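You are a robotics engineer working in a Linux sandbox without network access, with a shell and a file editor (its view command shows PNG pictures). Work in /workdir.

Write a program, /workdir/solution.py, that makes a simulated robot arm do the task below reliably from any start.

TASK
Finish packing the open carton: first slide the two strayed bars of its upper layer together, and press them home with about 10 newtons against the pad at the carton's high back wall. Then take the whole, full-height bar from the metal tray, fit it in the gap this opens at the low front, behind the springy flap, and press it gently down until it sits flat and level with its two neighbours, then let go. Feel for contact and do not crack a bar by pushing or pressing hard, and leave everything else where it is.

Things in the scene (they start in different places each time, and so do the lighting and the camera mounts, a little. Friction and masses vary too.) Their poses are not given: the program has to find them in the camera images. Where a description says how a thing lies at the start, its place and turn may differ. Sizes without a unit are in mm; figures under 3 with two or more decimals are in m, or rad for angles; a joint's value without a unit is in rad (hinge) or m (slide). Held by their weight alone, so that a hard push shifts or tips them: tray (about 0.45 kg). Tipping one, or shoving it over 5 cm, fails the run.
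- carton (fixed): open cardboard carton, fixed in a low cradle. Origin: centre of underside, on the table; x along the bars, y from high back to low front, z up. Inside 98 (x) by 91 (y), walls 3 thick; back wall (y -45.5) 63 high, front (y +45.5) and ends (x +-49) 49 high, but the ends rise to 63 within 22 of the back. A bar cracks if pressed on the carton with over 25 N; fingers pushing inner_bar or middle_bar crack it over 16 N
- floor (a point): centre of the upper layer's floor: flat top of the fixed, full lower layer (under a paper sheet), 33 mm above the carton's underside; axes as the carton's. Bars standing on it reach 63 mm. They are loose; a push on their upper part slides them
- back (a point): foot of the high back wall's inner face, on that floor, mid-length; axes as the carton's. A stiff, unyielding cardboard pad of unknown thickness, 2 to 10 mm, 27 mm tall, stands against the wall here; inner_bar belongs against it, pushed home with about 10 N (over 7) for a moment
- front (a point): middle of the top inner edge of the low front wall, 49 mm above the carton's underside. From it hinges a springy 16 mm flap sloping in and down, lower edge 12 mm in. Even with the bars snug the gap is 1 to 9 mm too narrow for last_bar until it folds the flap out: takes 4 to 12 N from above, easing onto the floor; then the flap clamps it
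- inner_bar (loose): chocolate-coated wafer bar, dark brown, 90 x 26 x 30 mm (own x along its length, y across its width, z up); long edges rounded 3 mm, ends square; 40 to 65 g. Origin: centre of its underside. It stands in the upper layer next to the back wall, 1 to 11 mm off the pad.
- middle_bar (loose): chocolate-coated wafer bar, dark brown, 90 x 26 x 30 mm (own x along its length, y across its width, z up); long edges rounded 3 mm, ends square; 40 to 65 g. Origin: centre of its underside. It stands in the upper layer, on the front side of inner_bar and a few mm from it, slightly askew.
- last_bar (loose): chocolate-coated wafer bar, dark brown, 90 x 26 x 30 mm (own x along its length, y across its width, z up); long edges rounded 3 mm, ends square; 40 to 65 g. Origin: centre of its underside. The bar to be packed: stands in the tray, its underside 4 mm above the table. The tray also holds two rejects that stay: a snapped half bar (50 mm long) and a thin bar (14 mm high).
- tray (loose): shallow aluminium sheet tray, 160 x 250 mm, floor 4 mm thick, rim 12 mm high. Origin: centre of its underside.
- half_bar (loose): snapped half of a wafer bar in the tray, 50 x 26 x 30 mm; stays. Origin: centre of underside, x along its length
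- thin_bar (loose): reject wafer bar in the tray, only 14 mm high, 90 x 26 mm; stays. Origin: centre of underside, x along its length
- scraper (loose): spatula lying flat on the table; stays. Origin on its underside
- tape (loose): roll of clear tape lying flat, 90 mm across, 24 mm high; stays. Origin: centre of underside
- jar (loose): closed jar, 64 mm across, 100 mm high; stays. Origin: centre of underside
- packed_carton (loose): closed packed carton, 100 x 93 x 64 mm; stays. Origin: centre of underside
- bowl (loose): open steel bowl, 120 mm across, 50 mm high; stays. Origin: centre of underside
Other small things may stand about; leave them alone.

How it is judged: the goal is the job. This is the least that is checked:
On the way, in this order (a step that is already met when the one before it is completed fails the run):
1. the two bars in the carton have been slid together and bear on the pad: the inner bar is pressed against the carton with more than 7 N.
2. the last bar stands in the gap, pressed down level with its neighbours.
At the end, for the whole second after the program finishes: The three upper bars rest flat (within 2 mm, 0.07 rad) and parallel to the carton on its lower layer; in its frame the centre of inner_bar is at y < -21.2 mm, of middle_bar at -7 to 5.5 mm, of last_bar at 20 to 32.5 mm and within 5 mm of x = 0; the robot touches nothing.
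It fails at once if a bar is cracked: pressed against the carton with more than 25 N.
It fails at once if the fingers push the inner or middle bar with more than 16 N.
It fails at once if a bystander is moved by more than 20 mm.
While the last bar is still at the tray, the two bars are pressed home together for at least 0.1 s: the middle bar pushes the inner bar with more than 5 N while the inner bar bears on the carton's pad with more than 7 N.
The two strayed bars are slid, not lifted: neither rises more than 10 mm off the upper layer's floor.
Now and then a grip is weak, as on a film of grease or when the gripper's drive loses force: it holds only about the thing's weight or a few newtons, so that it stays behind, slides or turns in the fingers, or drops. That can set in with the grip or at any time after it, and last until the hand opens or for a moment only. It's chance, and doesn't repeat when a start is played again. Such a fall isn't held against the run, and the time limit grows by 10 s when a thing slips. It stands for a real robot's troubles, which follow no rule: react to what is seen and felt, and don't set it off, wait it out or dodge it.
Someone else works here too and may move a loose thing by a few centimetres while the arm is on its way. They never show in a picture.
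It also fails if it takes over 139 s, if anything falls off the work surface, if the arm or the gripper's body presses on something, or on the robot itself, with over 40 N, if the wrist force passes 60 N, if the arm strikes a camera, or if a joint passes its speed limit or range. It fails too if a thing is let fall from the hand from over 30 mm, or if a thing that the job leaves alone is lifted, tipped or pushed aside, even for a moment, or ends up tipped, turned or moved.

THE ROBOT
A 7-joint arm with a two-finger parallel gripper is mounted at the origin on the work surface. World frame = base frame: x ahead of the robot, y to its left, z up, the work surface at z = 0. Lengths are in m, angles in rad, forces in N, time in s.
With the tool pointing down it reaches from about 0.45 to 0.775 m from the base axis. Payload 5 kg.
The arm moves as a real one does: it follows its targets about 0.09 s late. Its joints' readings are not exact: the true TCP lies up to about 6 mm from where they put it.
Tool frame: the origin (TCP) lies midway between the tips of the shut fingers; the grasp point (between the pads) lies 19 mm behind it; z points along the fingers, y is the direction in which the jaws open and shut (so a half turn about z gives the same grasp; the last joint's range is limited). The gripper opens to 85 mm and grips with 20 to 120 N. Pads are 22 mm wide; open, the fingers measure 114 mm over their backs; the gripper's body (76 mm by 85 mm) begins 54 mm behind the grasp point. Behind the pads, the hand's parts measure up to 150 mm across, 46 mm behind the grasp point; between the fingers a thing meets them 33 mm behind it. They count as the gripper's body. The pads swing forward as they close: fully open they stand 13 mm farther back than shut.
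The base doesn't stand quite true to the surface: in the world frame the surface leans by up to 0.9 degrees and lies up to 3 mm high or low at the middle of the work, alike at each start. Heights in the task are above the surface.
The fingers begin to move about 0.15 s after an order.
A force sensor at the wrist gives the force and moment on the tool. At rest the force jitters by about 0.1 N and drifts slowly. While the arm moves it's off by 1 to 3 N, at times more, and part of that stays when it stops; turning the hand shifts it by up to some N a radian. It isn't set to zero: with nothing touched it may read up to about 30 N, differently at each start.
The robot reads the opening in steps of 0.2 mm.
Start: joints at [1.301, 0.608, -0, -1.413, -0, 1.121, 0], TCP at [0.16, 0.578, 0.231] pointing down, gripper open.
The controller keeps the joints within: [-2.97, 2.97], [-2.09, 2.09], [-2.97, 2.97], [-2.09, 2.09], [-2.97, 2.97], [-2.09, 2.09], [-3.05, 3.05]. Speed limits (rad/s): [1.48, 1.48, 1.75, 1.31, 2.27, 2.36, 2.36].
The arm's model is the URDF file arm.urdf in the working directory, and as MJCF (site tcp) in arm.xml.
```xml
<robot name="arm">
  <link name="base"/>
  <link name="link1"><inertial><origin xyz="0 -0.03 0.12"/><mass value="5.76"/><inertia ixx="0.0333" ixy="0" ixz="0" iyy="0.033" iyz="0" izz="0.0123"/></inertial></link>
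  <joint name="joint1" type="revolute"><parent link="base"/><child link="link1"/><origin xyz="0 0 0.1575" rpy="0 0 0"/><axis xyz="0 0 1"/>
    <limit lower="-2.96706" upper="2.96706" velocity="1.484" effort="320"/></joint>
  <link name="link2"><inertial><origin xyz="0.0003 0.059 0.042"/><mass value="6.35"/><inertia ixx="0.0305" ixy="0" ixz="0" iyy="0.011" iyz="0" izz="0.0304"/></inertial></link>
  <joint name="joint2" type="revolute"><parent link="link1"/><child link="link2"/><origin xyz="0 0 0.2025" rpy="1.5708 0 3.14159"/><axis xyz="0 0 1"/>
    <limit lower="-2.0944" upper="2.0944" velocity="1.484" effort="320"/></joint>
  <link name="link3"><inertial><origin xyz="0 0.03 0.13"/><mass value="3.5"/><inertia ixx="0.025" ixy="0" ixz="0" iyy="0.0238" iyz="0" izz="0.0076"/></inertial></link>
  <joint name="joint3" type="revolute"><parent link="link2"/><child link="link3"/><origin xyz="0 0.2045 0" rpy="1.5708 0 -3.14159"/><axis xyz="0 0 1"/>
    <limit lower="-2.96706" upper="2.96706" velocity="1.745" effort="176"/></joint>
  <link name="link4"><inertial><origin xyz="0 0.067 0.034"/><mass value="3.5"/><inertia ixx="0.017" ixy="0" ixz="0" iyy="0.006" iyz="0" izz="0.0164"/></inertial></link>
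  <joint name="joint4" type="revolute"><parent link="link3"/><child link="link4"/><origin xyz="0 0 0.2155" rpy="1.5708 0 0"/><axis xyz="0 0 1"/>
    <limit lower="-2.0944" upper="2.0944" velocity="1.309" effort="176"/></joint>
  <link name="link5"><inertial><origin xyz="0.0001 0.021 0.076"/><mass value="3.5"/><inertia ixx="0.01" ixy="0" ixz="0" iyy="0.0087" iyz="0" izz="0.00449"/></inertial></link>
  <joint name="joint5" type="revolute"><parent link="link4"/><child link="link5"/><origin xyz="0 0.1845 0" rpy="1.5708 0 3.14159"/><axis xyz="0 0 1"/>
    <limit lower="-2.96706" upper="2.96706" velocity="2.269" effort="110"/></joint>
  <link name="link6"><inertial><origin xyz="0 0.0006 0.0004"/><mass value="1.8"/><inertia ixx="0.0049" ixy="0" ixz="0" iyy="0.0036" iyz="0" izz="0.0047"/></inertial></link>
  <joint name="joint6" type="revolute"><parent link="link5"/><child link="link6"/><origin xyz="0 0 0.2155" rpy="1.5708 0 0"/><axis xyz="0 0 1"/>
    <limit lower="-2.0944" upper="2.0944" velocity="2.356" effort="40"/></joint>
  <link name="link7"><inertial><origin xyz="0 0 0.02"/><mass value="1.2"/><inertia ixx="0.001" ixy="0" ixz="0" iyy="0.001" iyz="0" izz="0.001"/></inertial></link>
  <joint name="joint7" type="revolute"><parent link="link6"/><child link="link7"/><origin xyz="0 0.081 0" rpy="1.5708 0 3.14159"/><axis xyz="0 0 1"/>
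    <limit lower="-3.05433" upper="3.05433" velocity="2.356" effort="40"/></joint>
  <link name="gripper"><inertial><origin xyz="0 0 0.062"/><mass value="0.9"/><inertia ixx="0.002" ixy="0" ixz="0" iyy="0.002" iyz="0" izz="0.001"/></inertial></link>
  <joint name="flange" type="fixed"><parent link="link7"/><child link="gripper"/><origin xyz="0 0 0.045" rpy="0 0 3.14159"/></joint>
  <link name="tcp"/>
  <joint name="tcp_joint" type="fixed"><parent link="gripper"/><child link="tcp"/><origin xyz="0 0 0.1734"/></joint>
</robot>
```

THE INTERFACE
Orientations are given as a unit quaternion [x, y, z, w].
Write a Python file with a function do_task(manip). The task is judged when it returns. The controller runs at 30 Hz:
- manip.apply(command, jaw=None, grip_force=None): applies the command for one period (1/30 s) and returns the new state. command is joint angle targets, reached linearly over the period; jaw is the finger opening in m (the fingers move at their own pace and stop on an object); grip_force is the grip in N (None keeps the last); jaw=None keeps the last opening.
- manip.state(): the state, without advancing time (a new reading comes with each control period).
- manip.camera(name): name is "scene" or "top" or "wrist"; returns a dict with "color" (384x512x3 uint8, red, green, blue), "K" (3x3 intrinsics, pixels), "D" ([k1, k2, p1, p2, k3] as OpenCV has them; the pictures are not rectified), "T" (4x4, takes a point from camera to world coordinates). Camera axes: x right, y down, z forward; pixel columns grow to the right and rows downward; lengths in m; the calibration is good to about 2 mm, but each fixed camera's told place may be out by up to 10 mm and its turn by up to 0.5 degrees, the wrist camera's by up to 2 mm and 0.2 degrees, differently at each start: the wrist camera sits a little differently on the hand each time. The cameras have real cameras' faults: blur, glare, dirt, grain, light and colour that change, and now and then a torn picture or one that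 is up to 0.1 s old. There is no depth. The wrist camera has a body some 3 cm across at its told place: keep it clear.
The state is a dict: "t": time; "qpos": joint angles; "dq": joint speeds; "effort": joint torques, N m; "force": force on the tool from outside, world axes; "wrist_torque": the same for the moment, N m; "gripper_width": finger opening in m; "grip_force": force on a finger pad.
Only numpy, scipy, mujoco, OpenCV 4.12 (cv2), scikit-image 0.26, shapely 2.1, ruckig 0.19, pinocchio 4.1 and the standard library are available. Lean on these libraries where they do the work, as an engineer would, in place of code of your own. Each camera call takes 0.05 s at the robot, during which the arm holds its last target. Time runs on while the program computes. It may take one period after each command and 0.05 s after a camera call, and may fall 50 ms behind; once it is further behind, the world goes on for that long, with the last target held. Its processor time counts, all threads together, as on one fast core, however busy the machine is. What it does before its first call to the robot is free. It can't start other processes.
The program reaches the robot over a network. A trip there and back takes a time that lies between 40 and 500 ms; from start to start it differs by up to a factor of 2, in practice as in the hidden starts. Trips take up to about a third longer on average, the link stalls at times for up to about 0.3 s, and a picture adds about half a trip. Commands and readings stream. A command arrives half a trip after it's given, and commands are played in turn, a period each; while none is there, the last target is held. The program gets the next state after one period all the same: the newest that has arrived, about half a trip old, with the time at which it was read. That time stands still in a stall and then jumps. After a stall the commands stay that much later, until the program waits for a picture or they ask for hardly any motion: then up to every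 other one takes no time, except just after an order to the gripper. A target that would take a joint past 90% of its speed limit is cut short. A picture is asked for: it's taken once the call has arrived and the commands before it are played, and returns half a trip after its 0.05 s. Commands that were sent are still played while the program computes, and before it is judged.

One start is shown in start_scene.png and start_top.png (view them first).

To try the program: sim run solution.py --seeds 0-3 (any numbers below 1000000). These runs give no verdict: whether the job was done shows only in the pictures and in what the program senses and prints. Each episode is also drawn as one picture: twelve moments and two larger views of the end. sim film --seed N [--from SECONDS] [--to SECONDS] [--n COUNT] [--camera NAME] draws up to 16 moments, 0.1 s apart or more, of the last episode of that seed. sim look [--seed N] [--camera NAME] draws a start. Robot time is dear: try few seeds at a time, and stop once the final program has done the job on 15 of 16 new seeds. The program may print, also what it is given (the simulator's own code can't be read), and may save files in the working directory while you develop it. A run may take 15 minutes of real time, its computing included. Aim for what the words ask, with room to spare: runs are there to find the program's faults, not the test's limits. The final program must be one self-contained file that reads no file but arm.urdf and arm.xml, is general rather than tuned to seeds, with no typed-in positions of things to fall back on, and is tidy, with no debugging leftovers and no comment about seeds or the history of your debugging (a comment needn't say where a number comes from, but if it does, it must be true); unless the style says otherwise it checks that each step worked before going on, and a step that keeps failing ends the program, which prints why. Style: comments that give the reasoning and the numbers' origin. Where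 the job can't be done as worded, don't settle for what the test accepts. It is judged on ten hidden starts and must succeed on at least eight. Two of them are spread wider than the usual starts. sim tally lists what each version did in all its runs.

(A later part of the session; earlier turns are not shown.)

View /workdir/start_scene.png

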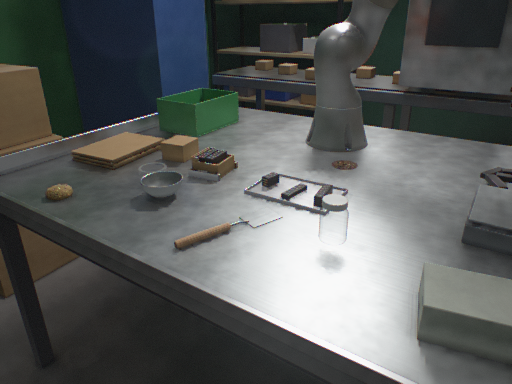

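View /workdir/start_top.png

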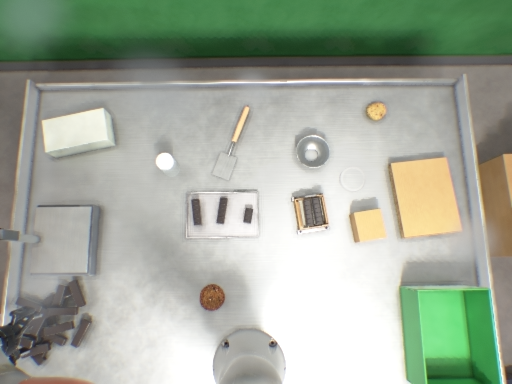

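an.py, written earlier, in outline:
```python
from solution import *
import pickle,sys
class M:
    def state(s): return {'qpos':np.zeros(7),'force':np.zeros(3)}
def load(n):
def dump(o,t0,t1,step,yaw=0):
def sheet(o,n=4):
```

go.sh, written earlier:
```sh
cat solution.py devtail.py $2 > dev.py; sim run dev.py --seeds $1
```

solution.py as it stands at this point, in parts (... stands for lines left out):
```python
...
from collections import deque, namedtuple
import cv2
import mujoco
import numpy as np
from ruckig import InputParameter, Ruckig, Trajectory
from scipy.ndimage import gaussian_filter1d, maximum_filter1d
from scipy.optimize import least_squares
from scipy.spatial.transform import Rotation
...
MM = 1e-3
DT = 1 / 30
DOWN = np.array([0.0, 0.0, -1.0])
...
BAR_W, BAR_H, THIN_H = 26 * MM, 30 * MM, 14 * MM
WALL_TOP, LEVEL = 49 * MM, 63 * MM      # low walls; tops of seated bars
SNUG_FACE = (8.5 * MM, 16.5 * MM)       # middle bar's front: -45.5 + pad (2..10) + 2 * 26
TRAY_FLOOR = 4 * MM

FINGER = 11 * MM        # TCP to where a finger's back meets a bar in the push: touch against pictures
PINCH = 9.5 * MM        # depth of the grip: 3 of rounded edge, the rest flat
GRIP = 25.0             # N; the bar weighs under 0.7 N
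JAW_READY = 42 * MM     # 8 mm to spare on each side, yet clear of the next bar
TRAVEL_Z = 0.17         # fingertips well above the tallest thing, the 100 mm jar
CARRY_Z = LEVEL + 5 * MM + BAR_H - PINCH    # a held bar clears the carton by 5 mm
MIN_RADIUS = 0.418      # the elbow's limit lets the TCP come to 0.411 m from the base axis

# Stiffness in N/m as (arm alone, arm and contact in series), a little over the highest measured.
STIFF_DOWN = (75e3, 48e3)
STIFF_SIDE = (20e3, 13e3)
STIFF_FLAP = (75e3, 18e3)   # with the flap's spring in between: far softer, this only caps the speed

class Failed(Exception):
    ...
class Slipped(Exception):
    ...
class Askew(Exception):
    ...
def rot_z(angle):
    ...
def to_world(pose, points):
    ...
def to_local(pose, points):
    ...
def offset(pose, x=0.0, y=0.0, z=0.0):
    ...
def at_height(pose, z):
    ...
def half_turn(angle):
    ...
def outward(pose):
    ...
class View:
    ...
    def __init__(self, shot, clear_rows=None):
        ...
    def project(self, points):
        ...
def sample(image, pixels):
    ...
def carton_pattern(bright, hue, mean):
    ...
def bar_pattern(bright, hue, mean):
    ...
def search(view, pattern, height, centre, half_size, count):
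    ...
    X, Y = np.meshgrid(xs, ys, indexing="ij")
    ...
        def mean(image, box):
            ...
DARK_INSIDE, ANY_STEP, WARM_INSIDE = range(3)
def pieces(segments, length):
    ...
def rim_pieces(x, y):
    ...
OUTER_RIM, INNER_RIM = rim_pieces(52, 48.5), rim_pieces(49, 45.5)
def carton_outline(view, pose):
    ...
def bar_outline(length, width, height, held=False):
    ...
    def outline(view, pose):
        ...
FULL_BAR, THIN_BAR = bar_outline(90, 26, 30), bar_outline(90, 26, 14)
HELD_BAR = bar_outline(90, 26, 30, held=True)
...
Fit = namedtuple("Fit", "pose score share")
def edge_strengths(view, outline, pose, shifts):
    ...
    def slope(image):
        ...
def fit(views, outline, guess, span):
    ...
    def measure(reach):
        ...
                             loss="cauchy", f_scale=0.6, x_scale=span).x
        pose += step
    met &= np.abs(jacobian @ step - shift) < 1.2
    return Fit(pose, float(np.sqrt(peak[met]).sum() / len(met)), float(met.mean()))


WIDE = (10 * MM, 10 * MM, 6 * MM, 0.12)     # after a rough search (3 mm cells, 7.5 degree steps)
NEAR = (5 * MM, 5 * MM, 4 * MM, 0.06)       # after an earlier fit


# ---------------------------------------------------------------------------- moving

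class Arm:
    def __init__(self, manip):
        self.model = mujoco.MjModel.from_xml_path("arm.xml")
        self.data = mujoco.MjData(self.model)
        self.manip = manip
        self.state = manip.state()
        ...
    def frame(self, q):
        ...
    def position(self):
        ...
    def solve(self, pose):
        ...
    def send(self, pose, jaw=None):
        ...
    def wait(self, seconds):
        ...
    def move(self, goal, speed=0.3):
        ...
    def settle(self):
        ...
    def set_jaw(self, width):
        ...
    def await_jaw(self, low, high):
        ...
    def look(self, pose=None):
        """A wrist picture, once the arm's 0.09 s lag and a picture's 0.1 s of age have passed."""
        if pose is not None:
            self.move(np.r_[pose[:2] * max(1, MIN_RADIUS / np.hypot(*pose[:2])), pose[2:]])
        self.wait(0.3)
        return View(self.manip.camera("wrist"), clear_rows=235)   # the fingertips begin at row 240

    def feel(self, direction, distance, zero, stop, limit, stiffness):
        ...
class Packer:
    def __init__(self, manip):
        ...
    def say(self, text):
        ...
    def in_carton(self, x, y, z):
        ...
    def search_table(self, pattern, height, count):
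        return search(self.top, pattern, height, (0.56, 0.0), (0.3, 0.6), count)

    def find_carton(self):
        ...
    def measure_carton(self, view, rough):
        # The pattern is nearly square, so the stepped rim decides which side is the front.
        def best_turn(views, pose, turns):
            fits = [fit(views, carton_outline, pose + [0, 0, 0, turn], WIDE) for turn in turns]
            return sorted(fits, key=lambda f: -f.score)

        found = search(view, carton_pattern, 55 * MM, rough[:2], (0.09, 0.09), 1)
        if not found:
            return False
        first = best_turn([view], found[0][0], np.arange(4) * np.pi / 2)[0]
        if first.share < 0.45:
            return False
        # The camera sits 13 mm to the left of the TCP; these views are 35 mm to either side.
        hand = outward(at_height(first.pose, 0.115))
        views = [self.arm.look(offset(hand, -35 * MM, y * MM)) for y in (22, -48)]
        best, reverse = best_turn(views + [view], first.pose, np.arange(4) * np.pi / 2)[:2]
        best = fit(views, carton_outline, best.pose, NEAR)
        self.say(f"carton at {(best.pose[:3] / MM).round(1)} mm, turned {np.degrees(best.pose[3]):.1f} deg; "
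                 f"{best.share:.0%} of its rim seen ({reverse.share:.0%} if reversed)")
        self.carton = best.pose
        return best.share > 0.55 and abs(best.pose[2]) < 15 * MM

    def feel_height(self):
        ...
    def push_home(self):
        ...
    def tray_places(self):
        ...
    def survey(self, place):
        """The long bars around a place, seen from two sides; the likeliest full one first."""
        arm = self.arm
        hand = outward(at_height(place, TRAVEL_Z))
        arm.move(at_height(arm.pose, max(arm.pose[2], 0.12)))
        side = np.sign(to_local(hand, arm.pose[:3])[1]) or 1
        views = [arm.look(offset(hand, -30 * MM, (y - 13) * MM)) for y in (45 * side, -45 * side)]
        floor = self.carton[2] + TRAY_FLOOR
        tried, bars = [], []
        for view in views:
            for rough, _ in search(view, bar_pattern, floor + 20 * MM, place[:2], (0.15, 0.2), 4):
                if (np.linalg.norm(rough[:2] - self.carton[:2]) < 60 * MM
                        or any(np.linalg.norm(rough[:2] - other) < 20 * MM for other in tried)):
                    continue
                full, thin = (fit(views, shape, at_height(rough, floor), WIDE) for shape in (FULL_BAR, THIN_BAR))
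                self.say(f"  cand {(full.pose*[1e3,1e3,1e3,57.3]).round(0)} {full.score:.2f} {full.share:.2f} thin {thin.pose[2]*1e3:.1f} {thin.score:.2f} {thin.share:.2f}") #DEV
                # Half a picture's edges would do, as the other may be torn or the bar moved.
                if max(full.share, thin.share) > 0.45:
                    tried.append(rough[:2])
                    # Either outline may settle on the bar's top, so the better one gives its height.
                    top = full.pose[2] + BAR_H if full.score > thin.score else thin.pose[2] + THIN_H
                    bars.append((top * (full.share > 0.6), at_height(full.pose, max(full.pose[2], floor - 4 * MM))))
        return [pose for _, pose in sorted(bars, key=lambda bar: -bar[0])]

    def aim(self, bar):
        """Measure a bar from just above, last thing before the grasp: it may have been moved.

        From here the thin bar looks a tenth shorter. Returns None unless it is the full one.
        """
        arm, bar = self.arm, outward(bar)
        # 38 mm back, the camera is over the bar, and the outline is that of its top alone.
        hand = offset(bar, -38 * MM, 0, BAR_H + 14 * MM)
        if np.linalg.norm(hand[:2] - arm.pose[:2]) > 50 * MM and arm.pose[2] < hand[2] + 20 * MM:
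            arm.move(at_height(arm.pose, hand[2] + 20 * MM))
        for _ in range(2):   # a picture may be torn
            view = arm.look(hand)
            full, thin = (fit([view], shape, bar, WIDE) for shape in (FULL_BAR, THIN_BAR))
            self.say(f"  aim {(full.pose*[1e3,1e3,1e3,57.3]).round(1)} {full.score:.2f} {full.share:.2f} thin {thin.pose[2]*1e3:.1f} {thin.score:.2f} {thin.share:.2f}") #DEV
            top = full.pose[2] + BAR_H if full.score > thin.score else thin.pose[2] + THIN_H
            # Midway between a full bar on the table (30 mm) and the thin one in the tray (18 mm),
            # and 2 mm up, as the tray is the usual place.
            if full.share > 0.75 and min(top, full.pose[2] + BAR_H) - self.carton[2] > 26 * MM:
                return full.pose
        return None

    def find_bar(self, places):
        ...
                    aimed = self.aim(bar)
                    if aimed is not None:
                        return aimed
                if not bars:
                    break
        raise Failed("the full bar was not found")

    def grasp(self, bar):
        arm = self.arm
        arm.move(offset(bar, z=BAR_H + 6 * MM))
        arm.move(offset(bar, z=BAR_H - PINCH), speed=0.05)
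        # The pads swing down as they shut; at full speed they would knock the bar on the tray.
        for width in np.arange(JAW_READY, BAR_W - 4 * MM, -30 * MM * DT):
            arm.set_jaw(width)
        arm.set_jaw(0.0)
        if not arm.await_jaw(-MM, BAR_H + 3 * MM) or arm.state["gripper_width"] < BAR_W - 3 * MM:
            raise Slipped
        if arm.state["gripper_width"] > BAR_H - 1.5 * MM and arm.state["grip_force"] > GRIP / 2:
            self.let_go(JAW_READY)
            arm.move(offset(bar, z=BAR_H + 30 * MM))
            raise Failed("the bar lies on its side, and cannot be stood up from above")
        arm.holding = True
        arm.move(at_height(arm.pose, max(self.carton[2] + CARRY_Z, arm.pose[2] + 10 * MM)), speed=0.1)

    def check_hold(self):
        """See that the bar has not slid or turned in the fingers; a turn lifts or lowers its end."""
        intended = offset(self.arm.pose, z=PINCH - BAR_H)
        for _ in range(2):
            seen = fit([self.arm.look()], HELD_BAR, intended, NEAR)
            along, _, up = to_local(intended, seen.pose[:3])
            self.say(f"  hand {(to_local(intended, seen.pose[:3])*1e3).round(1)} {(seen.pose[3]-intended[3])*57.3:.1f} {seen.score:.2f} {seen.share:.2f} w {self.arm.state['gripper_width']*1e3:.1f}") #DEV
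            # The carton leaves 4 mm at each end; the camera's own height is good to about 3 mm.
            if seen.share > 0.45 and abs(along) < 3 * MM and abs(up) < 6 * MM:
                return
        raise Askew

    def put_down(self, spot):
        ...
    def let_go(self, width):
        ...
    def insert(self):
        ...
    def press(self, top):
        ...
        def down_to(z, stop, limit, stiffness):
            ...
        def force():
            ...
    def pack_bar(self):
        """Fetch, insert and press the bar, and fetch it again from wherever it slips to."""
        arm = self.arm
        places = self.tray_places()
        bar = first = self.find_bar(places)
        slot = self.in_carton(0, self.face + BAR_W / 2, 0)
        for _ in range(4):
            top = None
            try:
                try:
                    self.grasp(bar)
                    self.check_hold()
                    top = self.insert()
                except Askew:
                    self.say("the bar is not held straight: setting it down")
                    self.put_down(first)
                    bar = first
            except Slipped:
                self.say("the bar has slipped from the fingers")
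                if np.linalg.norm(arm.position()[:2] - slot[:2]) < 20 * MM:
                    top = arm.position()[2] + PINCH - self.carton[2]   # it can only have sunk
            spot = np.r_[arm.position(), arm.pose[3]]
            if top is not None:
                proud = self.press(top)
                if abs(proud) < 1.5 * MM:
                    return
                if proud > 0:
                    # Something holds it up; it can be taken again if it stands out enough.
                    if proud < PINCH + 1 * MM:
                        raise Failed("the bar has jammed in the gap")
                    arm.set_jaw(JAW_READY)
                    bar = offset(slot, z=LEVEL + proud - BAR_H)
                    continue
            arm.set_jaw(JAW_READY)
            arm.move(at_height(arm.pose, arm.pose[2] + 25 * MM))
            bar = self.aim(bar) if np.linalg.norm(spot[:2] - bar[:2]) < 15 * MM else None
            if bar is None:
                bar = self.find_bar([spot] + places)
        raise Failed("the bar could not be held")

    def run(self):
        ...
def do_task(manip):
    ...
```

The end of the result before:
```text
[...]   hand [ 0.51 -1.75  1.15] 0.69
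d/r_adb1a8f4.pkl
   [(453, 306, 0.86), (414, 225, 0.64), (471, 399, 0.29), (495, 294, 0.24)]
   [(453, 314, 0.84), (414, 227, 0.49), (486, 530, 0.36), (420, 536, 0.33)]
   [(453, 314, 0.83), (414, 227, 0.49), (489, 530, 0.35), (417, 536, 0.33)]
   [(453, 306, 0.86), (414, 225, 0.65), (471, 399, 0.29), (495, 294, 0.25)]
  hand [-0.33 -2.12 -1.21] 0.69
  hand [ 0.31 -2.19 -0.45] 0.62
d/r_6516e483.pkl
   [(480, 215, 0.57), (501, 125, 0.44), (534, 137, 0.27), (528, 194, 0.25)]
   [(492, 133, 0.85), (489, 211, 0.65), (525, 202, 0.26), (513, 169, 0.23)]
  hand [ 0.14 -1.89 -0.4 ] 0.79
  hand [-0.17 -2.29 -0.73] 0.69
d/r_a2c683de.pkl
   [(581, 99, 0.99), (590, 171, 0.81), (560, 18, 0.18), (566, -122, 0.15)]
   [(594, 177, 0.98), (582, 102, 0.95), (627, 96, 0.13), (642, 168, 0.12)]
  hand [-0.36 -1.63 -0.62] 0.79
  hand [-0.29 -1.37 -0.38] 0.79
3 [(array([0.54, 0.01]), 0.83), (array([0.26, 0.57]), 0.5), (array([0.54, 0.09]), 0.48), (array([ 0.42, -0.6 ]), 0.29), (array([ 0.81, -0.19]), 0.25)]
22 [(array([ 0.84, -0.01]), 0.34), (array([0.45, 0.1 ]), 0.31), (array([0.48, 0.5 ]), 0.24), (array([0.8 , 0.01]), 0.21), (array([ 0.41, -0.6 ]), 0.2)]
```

```bash
cd /workdir; python - <<'E'
s=open('solution.py').read()
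def R(a,b):
    global s
    assert s.count(a)==1,(a,s.count(a)); s=s.replace(a,b)
R('''# ---------------------------------------------------------------------------- moving
''','''def fit_bar(views, guess):
    """Fit the full bar's outline; also returns the height of the top of whatever bar is there."""
    # Uneven light shifts a rough match along the bar, so the fit starts from three places.
    full = max((fit(views, FULL_BAR, offset(guess, x * MM), WIDE) for x in (0, -16, 16)), key=lambda f: f.score)
    thin = fit(views, THIN_BAR, at_height(full.pose, guess[2]), WIDE)
    print(f"  bar {(full.pose*[1e3,1e3,1e3,57.3]).round(0)} {full.score:.2f} {full.share:.2f} thin {thin.pose[2]*1e3:.1f} {thin.score:.2f} {thin.share:.2f}") if full.share>.4 else 0 #DEV
    # Either outline may settle on the bar's top face, so the better one tells its height.
    return full, (full.pose[2] + BAR_H if full.score > thin.score else thin.pose[2] + THIN_H)


# ---------------------------------------------------------------------------- moving
''')
R('''earlier fit


def fit_bar''','''earlier fit


def fit_bar''')
a=s.index("                full, thin = (fit(views, shape, at_height(rough");b=s.index("        return [pose for _, pose in sorted(bars")
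s=s[:a]+'''                full, top = fit_bar(views, at_height(rough, floor))
                # Under half the edges will do: one picture may be torn, or the bar moved between them.
                if full.share > 0.45 and all(np.linalg.norm(full.pose[:2] - pose[:2]) > 20 * MM for _, pose in bars):
                    # Sure fits go first, and of those the tallest.
                    bars.append((top * (full.share > 0.6), at_height(full.pose, max(full.pose[2], floor - 4 * MM))))
'''+s[b:]
R("tried, bars = [], []","bars = []")
R('''                if (np.linalg.norm(rough[:2] - self.carton[:2]) < 60 * MM
                        or any(np.linalg.norm(rough[:2] - other) < 20 * MM for other in tried)):''','''                if (np.linalg.norm(rough[:2] - self.carton[:2]) < 60 * MM
                        or any(np.linalg.norm(rough[:2] - pose[:2]) < 15 * MM for _, pose in bars)):''')
a=s.index("            view = arm.look(hand)\n");b=s.index("            # Midway between")
s=s[:a]+"            full, top = fit_bar([arm.look(hand)], bar)\n"+s[b:]
R("""MIN_RADIUS = 0.418      # the elbow's limit lets the TCP come to 0.411 m from the base axis""","""REACH = (0.418, 0.76)   # for looking; the elbow's limit lets the TCP come to 0.411 m of the base""")
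R("""            self.move(np.r_[pose[:2] * max(1, MIN_RADIUS / np.hypot(*pose[:2])), pose[2:]])""","""            radius = np.hypot(*pose[:2])
            self.move(np.r_[pose[:2] * np.clip(radius, *REACH) / radius, pose[2:]])""")
R("""        return search(self.top, pattern, height, (0.56, 0.0), (0.3, 0.6), count)""","""        \"\"\"Search the top picture over the table ahead of the robot.\"\"\"
        return search(self.top, pattern, height, (0.58, 0.0), (0.28, 0.58), count)""")
R("abs(up) < 6 * MM","abs(up) < 5 * MM")
R("the camera's own height is good to about 3 mm.","this fit's height is good to about 2.5 mm.")
R("""        best = fit(views, carton_outline, best.pose, NEAR)
""","""        if best.share < 0.55 or best.score < 1.1 * second.score:   # a closed box fits every way round
            return False
        best = fit(views, carton_outline, best.pose, NEAR)
""")
R("best, reverse = best_turn","best, second = best_turn")
R("""{(best.pose[:3] / MM).round(1)} mm, turned {np.degrees(best.pose[3]):.1f} deg; "
                 f"{best.share:.0%} of its rim seen ({reverse.share:.0%} if reversed)")""","""x {best.pose[0]:.3f}, y {best.pose[1]:.3f}, "
                 f"turned {np.degrees(best.pose[3]):.1f} degrees; {best.share:.0%} of its rim seen")
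        print(best.pose[2], best.score, second.score, found[0][1], first.share) #DEV""")
R("return best.share > 0.55 and abs(best.pose[2]) < 15 * MM","return abs(best.pose[2]) < 15 * MM   # the surface's lean and the readings' error together")
R("""    def grasp(self, bar):
        arm = self.arm
        arm.move(offset(bar, z=BAR_H + 6 * MM))
        arm.move(offset(bar, z=BAR_H - PINCH), speed=0.05)
""","""    def grasp(self, bar, fallen):
        \"\"\"Pinch the bar's top and lift it. A fallen bar may have left no room for the fingers.\"\"\"
        arm = self.arm
        if fallen:
            arm.move(offset(bar, z=BAR_H + 26 * MM))
            fingers = to_local(self.carton, to_world(bar, [(0, -35 * MM, 0), (0, 35 * MM, 0)]))
            if (np.abs(fingers[:, :2]) < 58 * MM).all(1).any() and bar[2] < self.carton[2] + 30 * MM:
                raise Failed("the bar has fallen too close to the carton to be picked up")
        arm.move(offset(bar, z=BAR_H + 6 * MM))
        if fallen and arm.feel(DOWN, 6 * MM + PINCH, arm.settle(), 4, 25, STIFF_FLAP):
            arm.move(offset(bar, z=BAR_H + 26 * MM))
            raise Failed("there is no room for the fingers beside the fallen bar")
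        arm.move(offset(bar, z=BAR_H - PINCH), speed=0.05)
""")
R("self.grasp(bar)\n","self.grasp(bar, fallen=np.linalg.norm(bar[:2] - first[:2]) > 10 * MM)\n")
open('solution.py','w').write(s)
E
cat > inj.py <<'E'
_ap=_Spy.apply
def _apply(s,q,**k):
    if not hasattr(s,'n'): s.n=-1; s.when=WHEN(s.shots[0][2])
    if s.n<0 and s.log and 0.024<s.log[-1][21]<0.027 and s.log[-1][22]>15: s.n=0
    if s.n>=0: s.n+=1
    if s.when<=s.n<s.when+8: k['jaw']=0.034
    elif s.n==s.when+8: k['jaw']=0.0; print('injected drop',s.t)
    return _ap(s,q,**k)
_Spy.apply=_apply
E
(cat inj.py; echo "WHEN=lambda c:75") > i1.py; (cat inj.py; echo "WHEN=lambda c:210") > i2.py
sh go.sh 8-9 i1.py; sh go.sh 10 i2.py
```

```text
seed 8: ran (68.84 s, 3.48 s of it while the program computed)
  peaks (forces smoothed over 0.04 s; joint_speed as a share of its limit): {'wrist_N': 10.46, 'joint_speed': 0.49}
  printed:
       9.7 s  carton at x 0.663, y -0.161, turned -16.6 degrees; 87% of its rim seen
    -0.0018771660690739013 0.3875674903392792 0.23318009078502655 0.3306003510951996 0.9587628865979382
      18.5 s  front wall felt +0.2 mm from where it was seen
      31.7 s  bars pressed home with 10.3 N; middle bar's face at y = 11.8 mm
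      bar [613. 310.  -8.   0.] 0.42 0.90 thin 7.9 0.49 0.95
      bar [599. 229.   4.  37.] 0.44 0.70 thin 20.9 0.52 0.85
      bar [645. 306. -11.  85.] 0.12 0.46 thin 10.1 0.14 0.53
      bar [601. 226.   6.  37.] 0.68 1.00 thin 22.1 0.68 1.00
      45.3 s    hand [-0.4 -0.8 -0.5] 0.2 0.60 1.00 w 25.2
    injected drop 47.4333
      48.1 s  the bar has slipped from the fingers
      bar [665.  48.  -1.  18.] 0.38 0.76 thin 15.5 0.36 0.73
      bar [587. 140.  13. -22.] 0.16 0.41 thin 5.0 0.25 0.55
      bar [783.  38. -10.  -8.] 0.20 0.60 thin 0.7 0.28 0.61
      bar [665.  42.  -1.  18.] 0.56 0.98 thin -0.1 0.31 0.43
    Stopped: the bar lies on its side, and cannot be stood up from above.
    d/r_c96a1ffe.pkl
seed 9: stopped at 139.01 s: out of time (139.01 s, 5.17 s of it while the program computed)
  peaks (forces smoothed over 0.04 s; joint_speed as a share of its limit): {'wrist_N': 31.52, 'joint_speed': 0.39}
  printed:
       8.7 s  carton at x 0.605, y -0.119, turned 11.0 degrees; 83% of its rim seen
    -0.0007082813659384017 0.3377820551395416 0.23173323273658752 0.2643650770187378 0.8350515463917526
      16.0 s  front wall felt +0.1 mm from where it was seen
      26.8 s  bars pressed home with 10.6 N; middle bar's face at y = 11.9 mm
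      bar [536. 264.   7.   8.] 0.33 0.69 thin 7.6 0.42 0.90
      bar [538. 184.   5.  12.] 0.41 0.86 thin 6.7 0.29 0.72
      bar [554. 367.  11.  26.] 0.22 0.47 thin 22.8 0.24 0.48
      bar [539. 183.   7.  12.] 0.54 1.00 thin 5.4 0.44 0.97
      39.1 s    hand [-0.6 -2.7 -1.3] 0.7 0.44 0.90 w 25.2
    injected drop 41.0083
      41.6 s  the bar has slipped from the fingers
      bar [578.  49.  -1.  12.] 0.37 0.82 thin 12.5 0.36 0.81
      bar [580.  50.   5.  11.] 0.42 0.89 thin 4.2 0.38 0.85
      57.0 s  the bar has slipped from the fingers
      bar [584.  40.   9.  10.] 0.37 0.84 thin 13.4 0.46 1.00
      67.7 s  the bar has slipped from the fingers
      bar [581.  38.   3.   9.] 0.45 0.98 thin 18.8 0.45 0.97
      79.2 s    hand [ 2.5 -3.2 -0.8] 0.3 0.33 0.66 w 27.5
      80.8 s    hand [ 2.5 -3.1 -0.7] 0.2 0.31 0.66 w 27.5
     100.7 s  bar lowered until its top is at 73.6 mm
     118.3 s  pressed with 1.7 N, -2.5 mm from level
      bar [536. 264.   7.   8.] 0.32 0.68 thin 7.6 0.41 0.88
      bar [554. 368.  11.  27.] 0.22 0.47 thin 23.0 0.23 0.46
      bar [529. 268.  -8.   8.] 0.43 1.00 thin 8.2 0.43 1.00
      bar [529. 268.  -8.   8.] 0.43 1.00 thin 8.2 0.43 1.00
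      bar [559. 363.  16.  17.] 0.23 0.55 thin 20.5 0.31 0.65
      bar [559. 363.  16.  17.] 0.24 0.57 thin 20.4 0.30 0.62
      bar [536. 264.   7.   8.] 0.32 0.69 thin 7.2 0.42 0.91
      bar [555. 366.   9.  22.] 0.28 0.63 thin 20.4 0.18 0.39
seed 8 drawn, picture: /workdir/pics/film_13_8.png
seed 9 drawn, picture: /workdir/pics/film_13_9.png
2 run
seed 10: ran (98.65 s, 2.95 s of it while the program computed)
  peaks (forces smoothed over 0.04 s; joint_speed as a share of its limit): {'wrist_N': 59.34, 'joint_speed': 0.36}
  printed:
       9.8 s  carton at x 0.458, y -0.278, turned 4.4 degrees; 86% of its rim seen
    -0.0024635443927928263 0.4037380516529083 0.22667455673217773 0.3171112835407257 0.8556701030927835
      16.5 s  front wall felt +1.4 mm from where it was seen
      26.5 s  bars pressed home with 10.6 N; middle bar's face at y = 13.9 mm
      bar [417.  87. -12.  -4.] 0.37 0.66 thin 3.4 0.47 0.87
      bar [429.  -6.   1.   8.] 0.50 0.87 thin 17.9 0.46 0.77
      bar [426.  -8.  -1.   8.] 0.53 0.86 thin 1.8 0.47 0.89
      39.1 s    hand [ 3.6 -0.5  4.4] 0.8 0.53 0.91 w 25.4
      40.1 s    hand [ 3.6 -0.5  4.4] 0.8 0.52 0.91 w 25.4
      40.1 s  the bar is not held straight: setting it down
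    injected drop 46.2167
      bar [430.  -7.   4.   8.] 0.52 0.82 thin 2.2 0.49 0.98
      53.3 s    hand [-0.4 -0.5 -0.9] 0.9 0.53 0.91 w 25.2
      55.9 s    hand [-0.5 -0.5 -1.1] 0.8 0.55 1.00 w 25.2
      78.9 s  bar lowered until its top is at 73.6 mm
      94.1 s  pressed with 11.1 N, -0.4 mm from level
      95.5 s  the carton is packed
    d/r_c08a9575.pkl
seed 10 drawn, picture: /workdir/pics/film_14_10.png
1 run
```

```bash
cd /workdir; python -c "
from an import *
fz(['c08a9575','c96a1ffe'])
o=load('c08a9575');dump(o,35.5,39,3);print();dump(o,40,47,4);S=o['shots'];o['shots']=[0]+S[4:8]+[S[9]]+load('c96a1ffe')['shots'][-3:];sheet(o)"
```

View /workdir/m.png

View /workdir/pics/film_13_9.png

```text
35.57 [417.85 -11.86  44.67] [417.83 -11.87  44.69] [ 3.23 11.08  6.2 ] 41.9 0.0
35.67 [419.   -11.3   43.23] [417.83 -11.87  44.69] [ 3.24 11.43  6.1 ] 41.9 0.0
35.77 [422.32  -9.66  39.09] [417.83 -11.87  44.69] [ 3.16 11.35  6.03] 41.9 0.0
35.87 [425.29  -8.16  35.39] [417.83 -11.87  44.69] [ 3.32 11.3   6.06] 41.9 0.0
35.95 [425.94  -7.83  34.57] [417.83 -11.87  44.69] [ 3.21 11.31  6.23] 41.9 0.0
36.06 [425.94  -7.83  34.32] [417.95 -11.77  44.55] [ 3.18 11.19  6.52] 41.9 0.0
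36.16 [425.94  -7.83  31.21] [419.42 -11.13  42.77] [ 2.82 10.63  7.12] 41.9 0.0
36.25 [425.94  -7.83  26.24] [422.32  -9.7   39.18] [ 2.34 11.36  6.  ] 41.9 0.0
36.37 [425.94  -7.83  21.39] [425.28  -8.14  35.37] [ 3.91 11.79  5.49] 41.9 0.0
36.47 [425.94  -7.83  19.14] [425.87  -7.83  34.59] [ 3.1  11.    5.76] 41.9 0.0
36.56 [425.94  -7.83  19.07] [425.97  -7.83  33.98] [ 3.11 11.38  6.84] 41.9 0.0
36.65 [425.94  -7.83  19.07] [426.02  -7.83  31.11] [ 4.04 10.33  6.66] 41.9 0.0
36.77 [425.94  -7.83  19.07] [425.97  -7.83  25.49] [ 3.75 10.59  6.12] 41.9 0.0
36.87 [425.94  -7.83  19.07] [425.91  -7.83  21.04] [ 3.24 11.35  5.58] 41.9 0.0
36.97 [425.94  -7.83  19.07] [425.87  -7.83  19.24] [ 3.29 11.25  5.9 ] 41.9 0.0
37.06 [425.94  -7.83  19.07] [425.91  -7.83  19.06] [ 3.04 11.17  6.25] 41.9 0.0
37.15 [425.94  -7.83  19.07] [425.94  -7.83  19.07] [ 3.02 11.26  6.05] 41.2 0.0
37.27 [425.94  -7.83  19.07] [425.94  -7.83  19.07] [ 3.22 11.28  6.09] 37.5 0.0
37.37 [425.94  -7.83  19.07] [425.94  -7.83  19.07] [ 3.14 11.26  6.21] 34.7 0.0
37.47 [425.94  -7.83  19.07] [425.94  -7.83  19.07] [ 3.25 11.19  6.1 ] 31.7 0.0
37.57 [425.94  -7.83  19.07] [425.94  -7.83  19.07] [ 3.16 11.32  6.27] 28.7 0.0
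37.67 [425.94  -7.83  19.07] [425.95  -7.83  19.07] [ 2.29 10.45 17.35] 25.6 11.3
37.76 [425.94  -7.83  19.07] [425.98  -7.84  19.16] [ 1.9  11.13 13.66] 25.4 24.4
37.87 [425.94  -7.83  19.1 ] [425.98  -7.84  19.16] [ 1.86 10.95 13.6 ] 25.4 24.4
37.97 [425.94  -7.83  21.05] [425.98  -7.84  19.16] [ 1.86 11.05 13.55] 25.4 24.4
38.07 [425.94  -7.83  28.36] [425.97  -7.84  19.16] [ 1.88 11.39 13.62] 25.4 24.4
38.16 [425.94  -7.83  38.26] [425.97  -7.84  19.16] [ 1.88 10.93 13.64] 25.4 24.4
38.25 [425.94  -7.83  48.26] [425.97  -7.84  19.16] [ 1.86 11.15 13.6 ] 25.4 24.4
38.37 [425.94  -7.83  58.26] [425.94  -7.83  19.37] [ 3.37 11.14  5.11] 25.4 24.6
38.47 [425.94  -7.83  68.26] [425.82  -7.82  22.27] [ 2.73 11.41  4.88] 25.4 24.6
38.56 [425.94  -7.83  78.16] [425.82  -7.82  29.2 ] [ 3.32 10.85  5.66] 25.4 24.6
38.67 [425.94  -7.83  85.49] [425.92  -7.83  39.76] [ 3.45 11.4   4.46] 25.4 24.6
38.75 [425.94  -7.83  87.45] [425.95  -7.83  48.09] [ 2.6  12.04  4.45] 25.4 24.6
38.86 [425.94  -7.83  87.48] [425.95  -7.83  58.93] [ 2.6  11.29  5.84] 25.4 24.6
38.97 [425.94  -7.83  87.48] [425.95  -7.83  69.76] [ 2.26 12.48  5.64] 25.4 24.6

40.02 [425.94  -7.83  87.48] [425.93  -7.83  87.47] [ 3.09 11.25  5.47] 25.4 24.6
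40.78 [425.94  -7.83  87.48] [425.93  -7.83  87.47] [ 3.04 11.29  5.4 ] 25.4 24.6
40.91 [425.94  -7.83  85.5 ] [425.93  -7.83  87.47] [ 2.97 11.41  5.25] 25.4 24.6
41.05 [425.94  -7.83  74.95] [425.93  -7.83  87.47] [ 3.02 11.26  5.27] 25.4 24.6
41.18 [425.94  -7.83  61.62] [425.93  -7.83  87.47] [ 3.13 11.36  5.16] 25.4 24.6
41.32 [425.94  -7.83  48.29] [425.96  -7.83  87.21] [ 2.84 11.12  5.66] 25.4 24.6
41.45 [425.94  -7.83  35.85] [426.04  -7.83  82.11] [ 2.8  11.28  5.91] 25.4 24.6
41.58 [425.94  -7.83  31.16] [426.01  -7.83  70.1 ] [3.48 9.93 5.12] 25.4 24.6
41.71 [425.94  -7.83  31.07] [425.96  -7.83  57.61] [ 4.52 11.06  5.22] 25.4 24.6
41.85 [425.94  -7.83  31.07] [425.95  -7.83  43.5 ] [ 2.74 11.33  4.92] 25.4 24.6
41.98 [425.94  -7.83  31.07] [425.87  -7.82  33.89] [ 3.72 10.69  4.91] 25.4 24.6
42.12 [425.94  -7.83  31.07] [425.85  -7.82  31.11] [ 3.24 11.32  5.26] 25.4 24.6
42.25 [425.94  -7.83  31.07] [425.92  -7.83  31.05] [ 3.23 11.3   5.24] 25.4 24.6
42.38 [425.94  -7.83  30.94] [425.93  -7.83  31.06] [ 3.21 10.96  5.15] 25.4 24.6
42.52 [425.94  -7.83  30.4 ] [425.93  -7.83  31.06] [ 3.32 11.15  5.42] 25.4 24.6
42.65 [425.94  -7.83  30.05] [425.93  -7.83  31.06] [ 3.42 11.02  5.38] 25.4 24.6
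42.77 [425.94  -7.83  30.03] [425.93  -7.83  31.06] [ 3.31 10.99  5.49] 25.4 24.6
42.92 [425.94  -7.83  29.85] [425.94  -7.83  30.73] [ 3.19 11.02  5.28] 25.4 24.6
43.04 [425.94  -7.83  29.4 ] [425.93  -7.83  30.24] [ 3.38 11.23  5.7 ] 25.4 24.6
43.18 [425.94  -7.83  29.05] [425.92  -7.83  30.04] [ 3.27 11.18  5.53] 25.4 24.6
43.31 [425.94  -7.83  29.02] [425.93  -7.83  30.01] [ 3.3  11.25  5.55] 25.4 24.6
43.45 [425.94  -7.83  28.79] [425.93  -7.83  29.69] [ 3.07 11.33  5.22] 25.4 24.6
43.58 [425.94  -7.83  28.37] [425.93  -7.83  29.22] [ 3.   11.15  5.79] 25.4 24.6
43.72 [425.94  -7.83  28.05] [425.93  -7.83  29.03] [ 3.06 10.98  5.49] 25.4 24.6
43.84 [425.94  -7.83  28.  ] [425.93  -7.83  28.98] [ 3.29 11.02  5.5 ] 25.4 24.6
43.98 [425.94  -7.83  27.79] [425.93  -7.83  28.64] [ 3.15 11.11  5.17] 25.4 24.6
44.12 [425.94  -7.83  27.36] [425.93  -7.83  28.2 ] [ 3.25 11.29  5.35] 25.4 24.6
44.25 [425.94  -7.83  27.05] [425.93  -7.83  28.03] [ 3.28 10.92  5.62] 25.4 24.6
44.38 [425.94  -7.83  26.99] [425.93  -7.83  27.93] [ 3.18 11.    5.6 ] 25.4 24.6
44.52 [425.94  -7.83  26.71] [425.93  -7.83  27.6 ] [ 3.24 10.98  5.2 ] 25.4 24.6
44.65 [425.94  -7.83  26.3 ] [425.93  -7.83  27.19] [ 3.48 11.08  5.59] 25.4 24.6
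44.78 [425.94  -7.83  26.05] [425.93  -7.83  27.02] [ 3.15 11.2   5.6 ] 25.4 24.6
44.92 [425.94  -7.83  25.96] [425.93  -7.83  26.9 ] [ 3.13 10.9   5.49] 25.4 24.6
45.04 [425.94  -7.83  25.65] [425.93  -7.83  26.58] [ 3.22 11.24  5.46] 25.4 24.6
45.18 [425.94  -7.83  25.25] [425.93  -7.83  26.17] [ 3.12 11.3   5.27] 25.4 24.6
45.32 [425.94  -7.83  25.03] [425.93  -7.83  26.01] [ 3.23 11.4   5.43] 25.4 24.6
45.44 [425.94  -7.83  24.95] [425.93  -7.83  25.88] [ 3.17 11.22  5.48] 25.4 24.6
45.58 [425.94  -7.83  24.62] [425.93  -7.83  25.54] [ 3.43 11.27  5.68] 25.4 24.6
45.72 [425.94  -7.83  24.23] [425.93  -7.83  25.15] [ 3.21 11.33  5.33] 25.4 24.6
45.85 [425.94  -7.83  24.02] [425.93  -7.83  25.  ] [ 3.22 11.23  5.37] 25.4 24.6
45.98 [425.94  -7.83  23.9 ] [425.93  -7.83  24.85] [ 3.28 11.33  5.47] 25.4 24.6
46.12 [425.94  -7.83  23.57] [425.93  -7.83  24.47] [ 3.41 11.12  5.37] 25.4 24.6
46.24 [425.94  -7.83  23.19] [425.93  -7.83  24.14] [ 3.08 11.2   5.69] 25.4 24.6
46.38 [425.94  -7.83  23.01] [425.93  -7.83  23.98] [ 3.21 11.13  5.57] 25.4 24.6
46.52 [425.94  -7.83  22.86] [425.93  -7.83  23.79] [ 3.12 11.4   5.59] 25.9 7.9
46.65 [425.94  -7.83  22.56] [425.94  -7.83  23.44] [ 3.26 11.06  6.15] 34.0 0.0
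46.78 [425.94  -7.83  22.2 ] [425.94  -7.83  23.14] [ 3.41 11.13  6.26] 34.0 0.0
46.92 [425.94  -7.83  22.11] [426.02  -7.84  23.11] [ 1.25 11.2  19.64] 25.2 26.1
```

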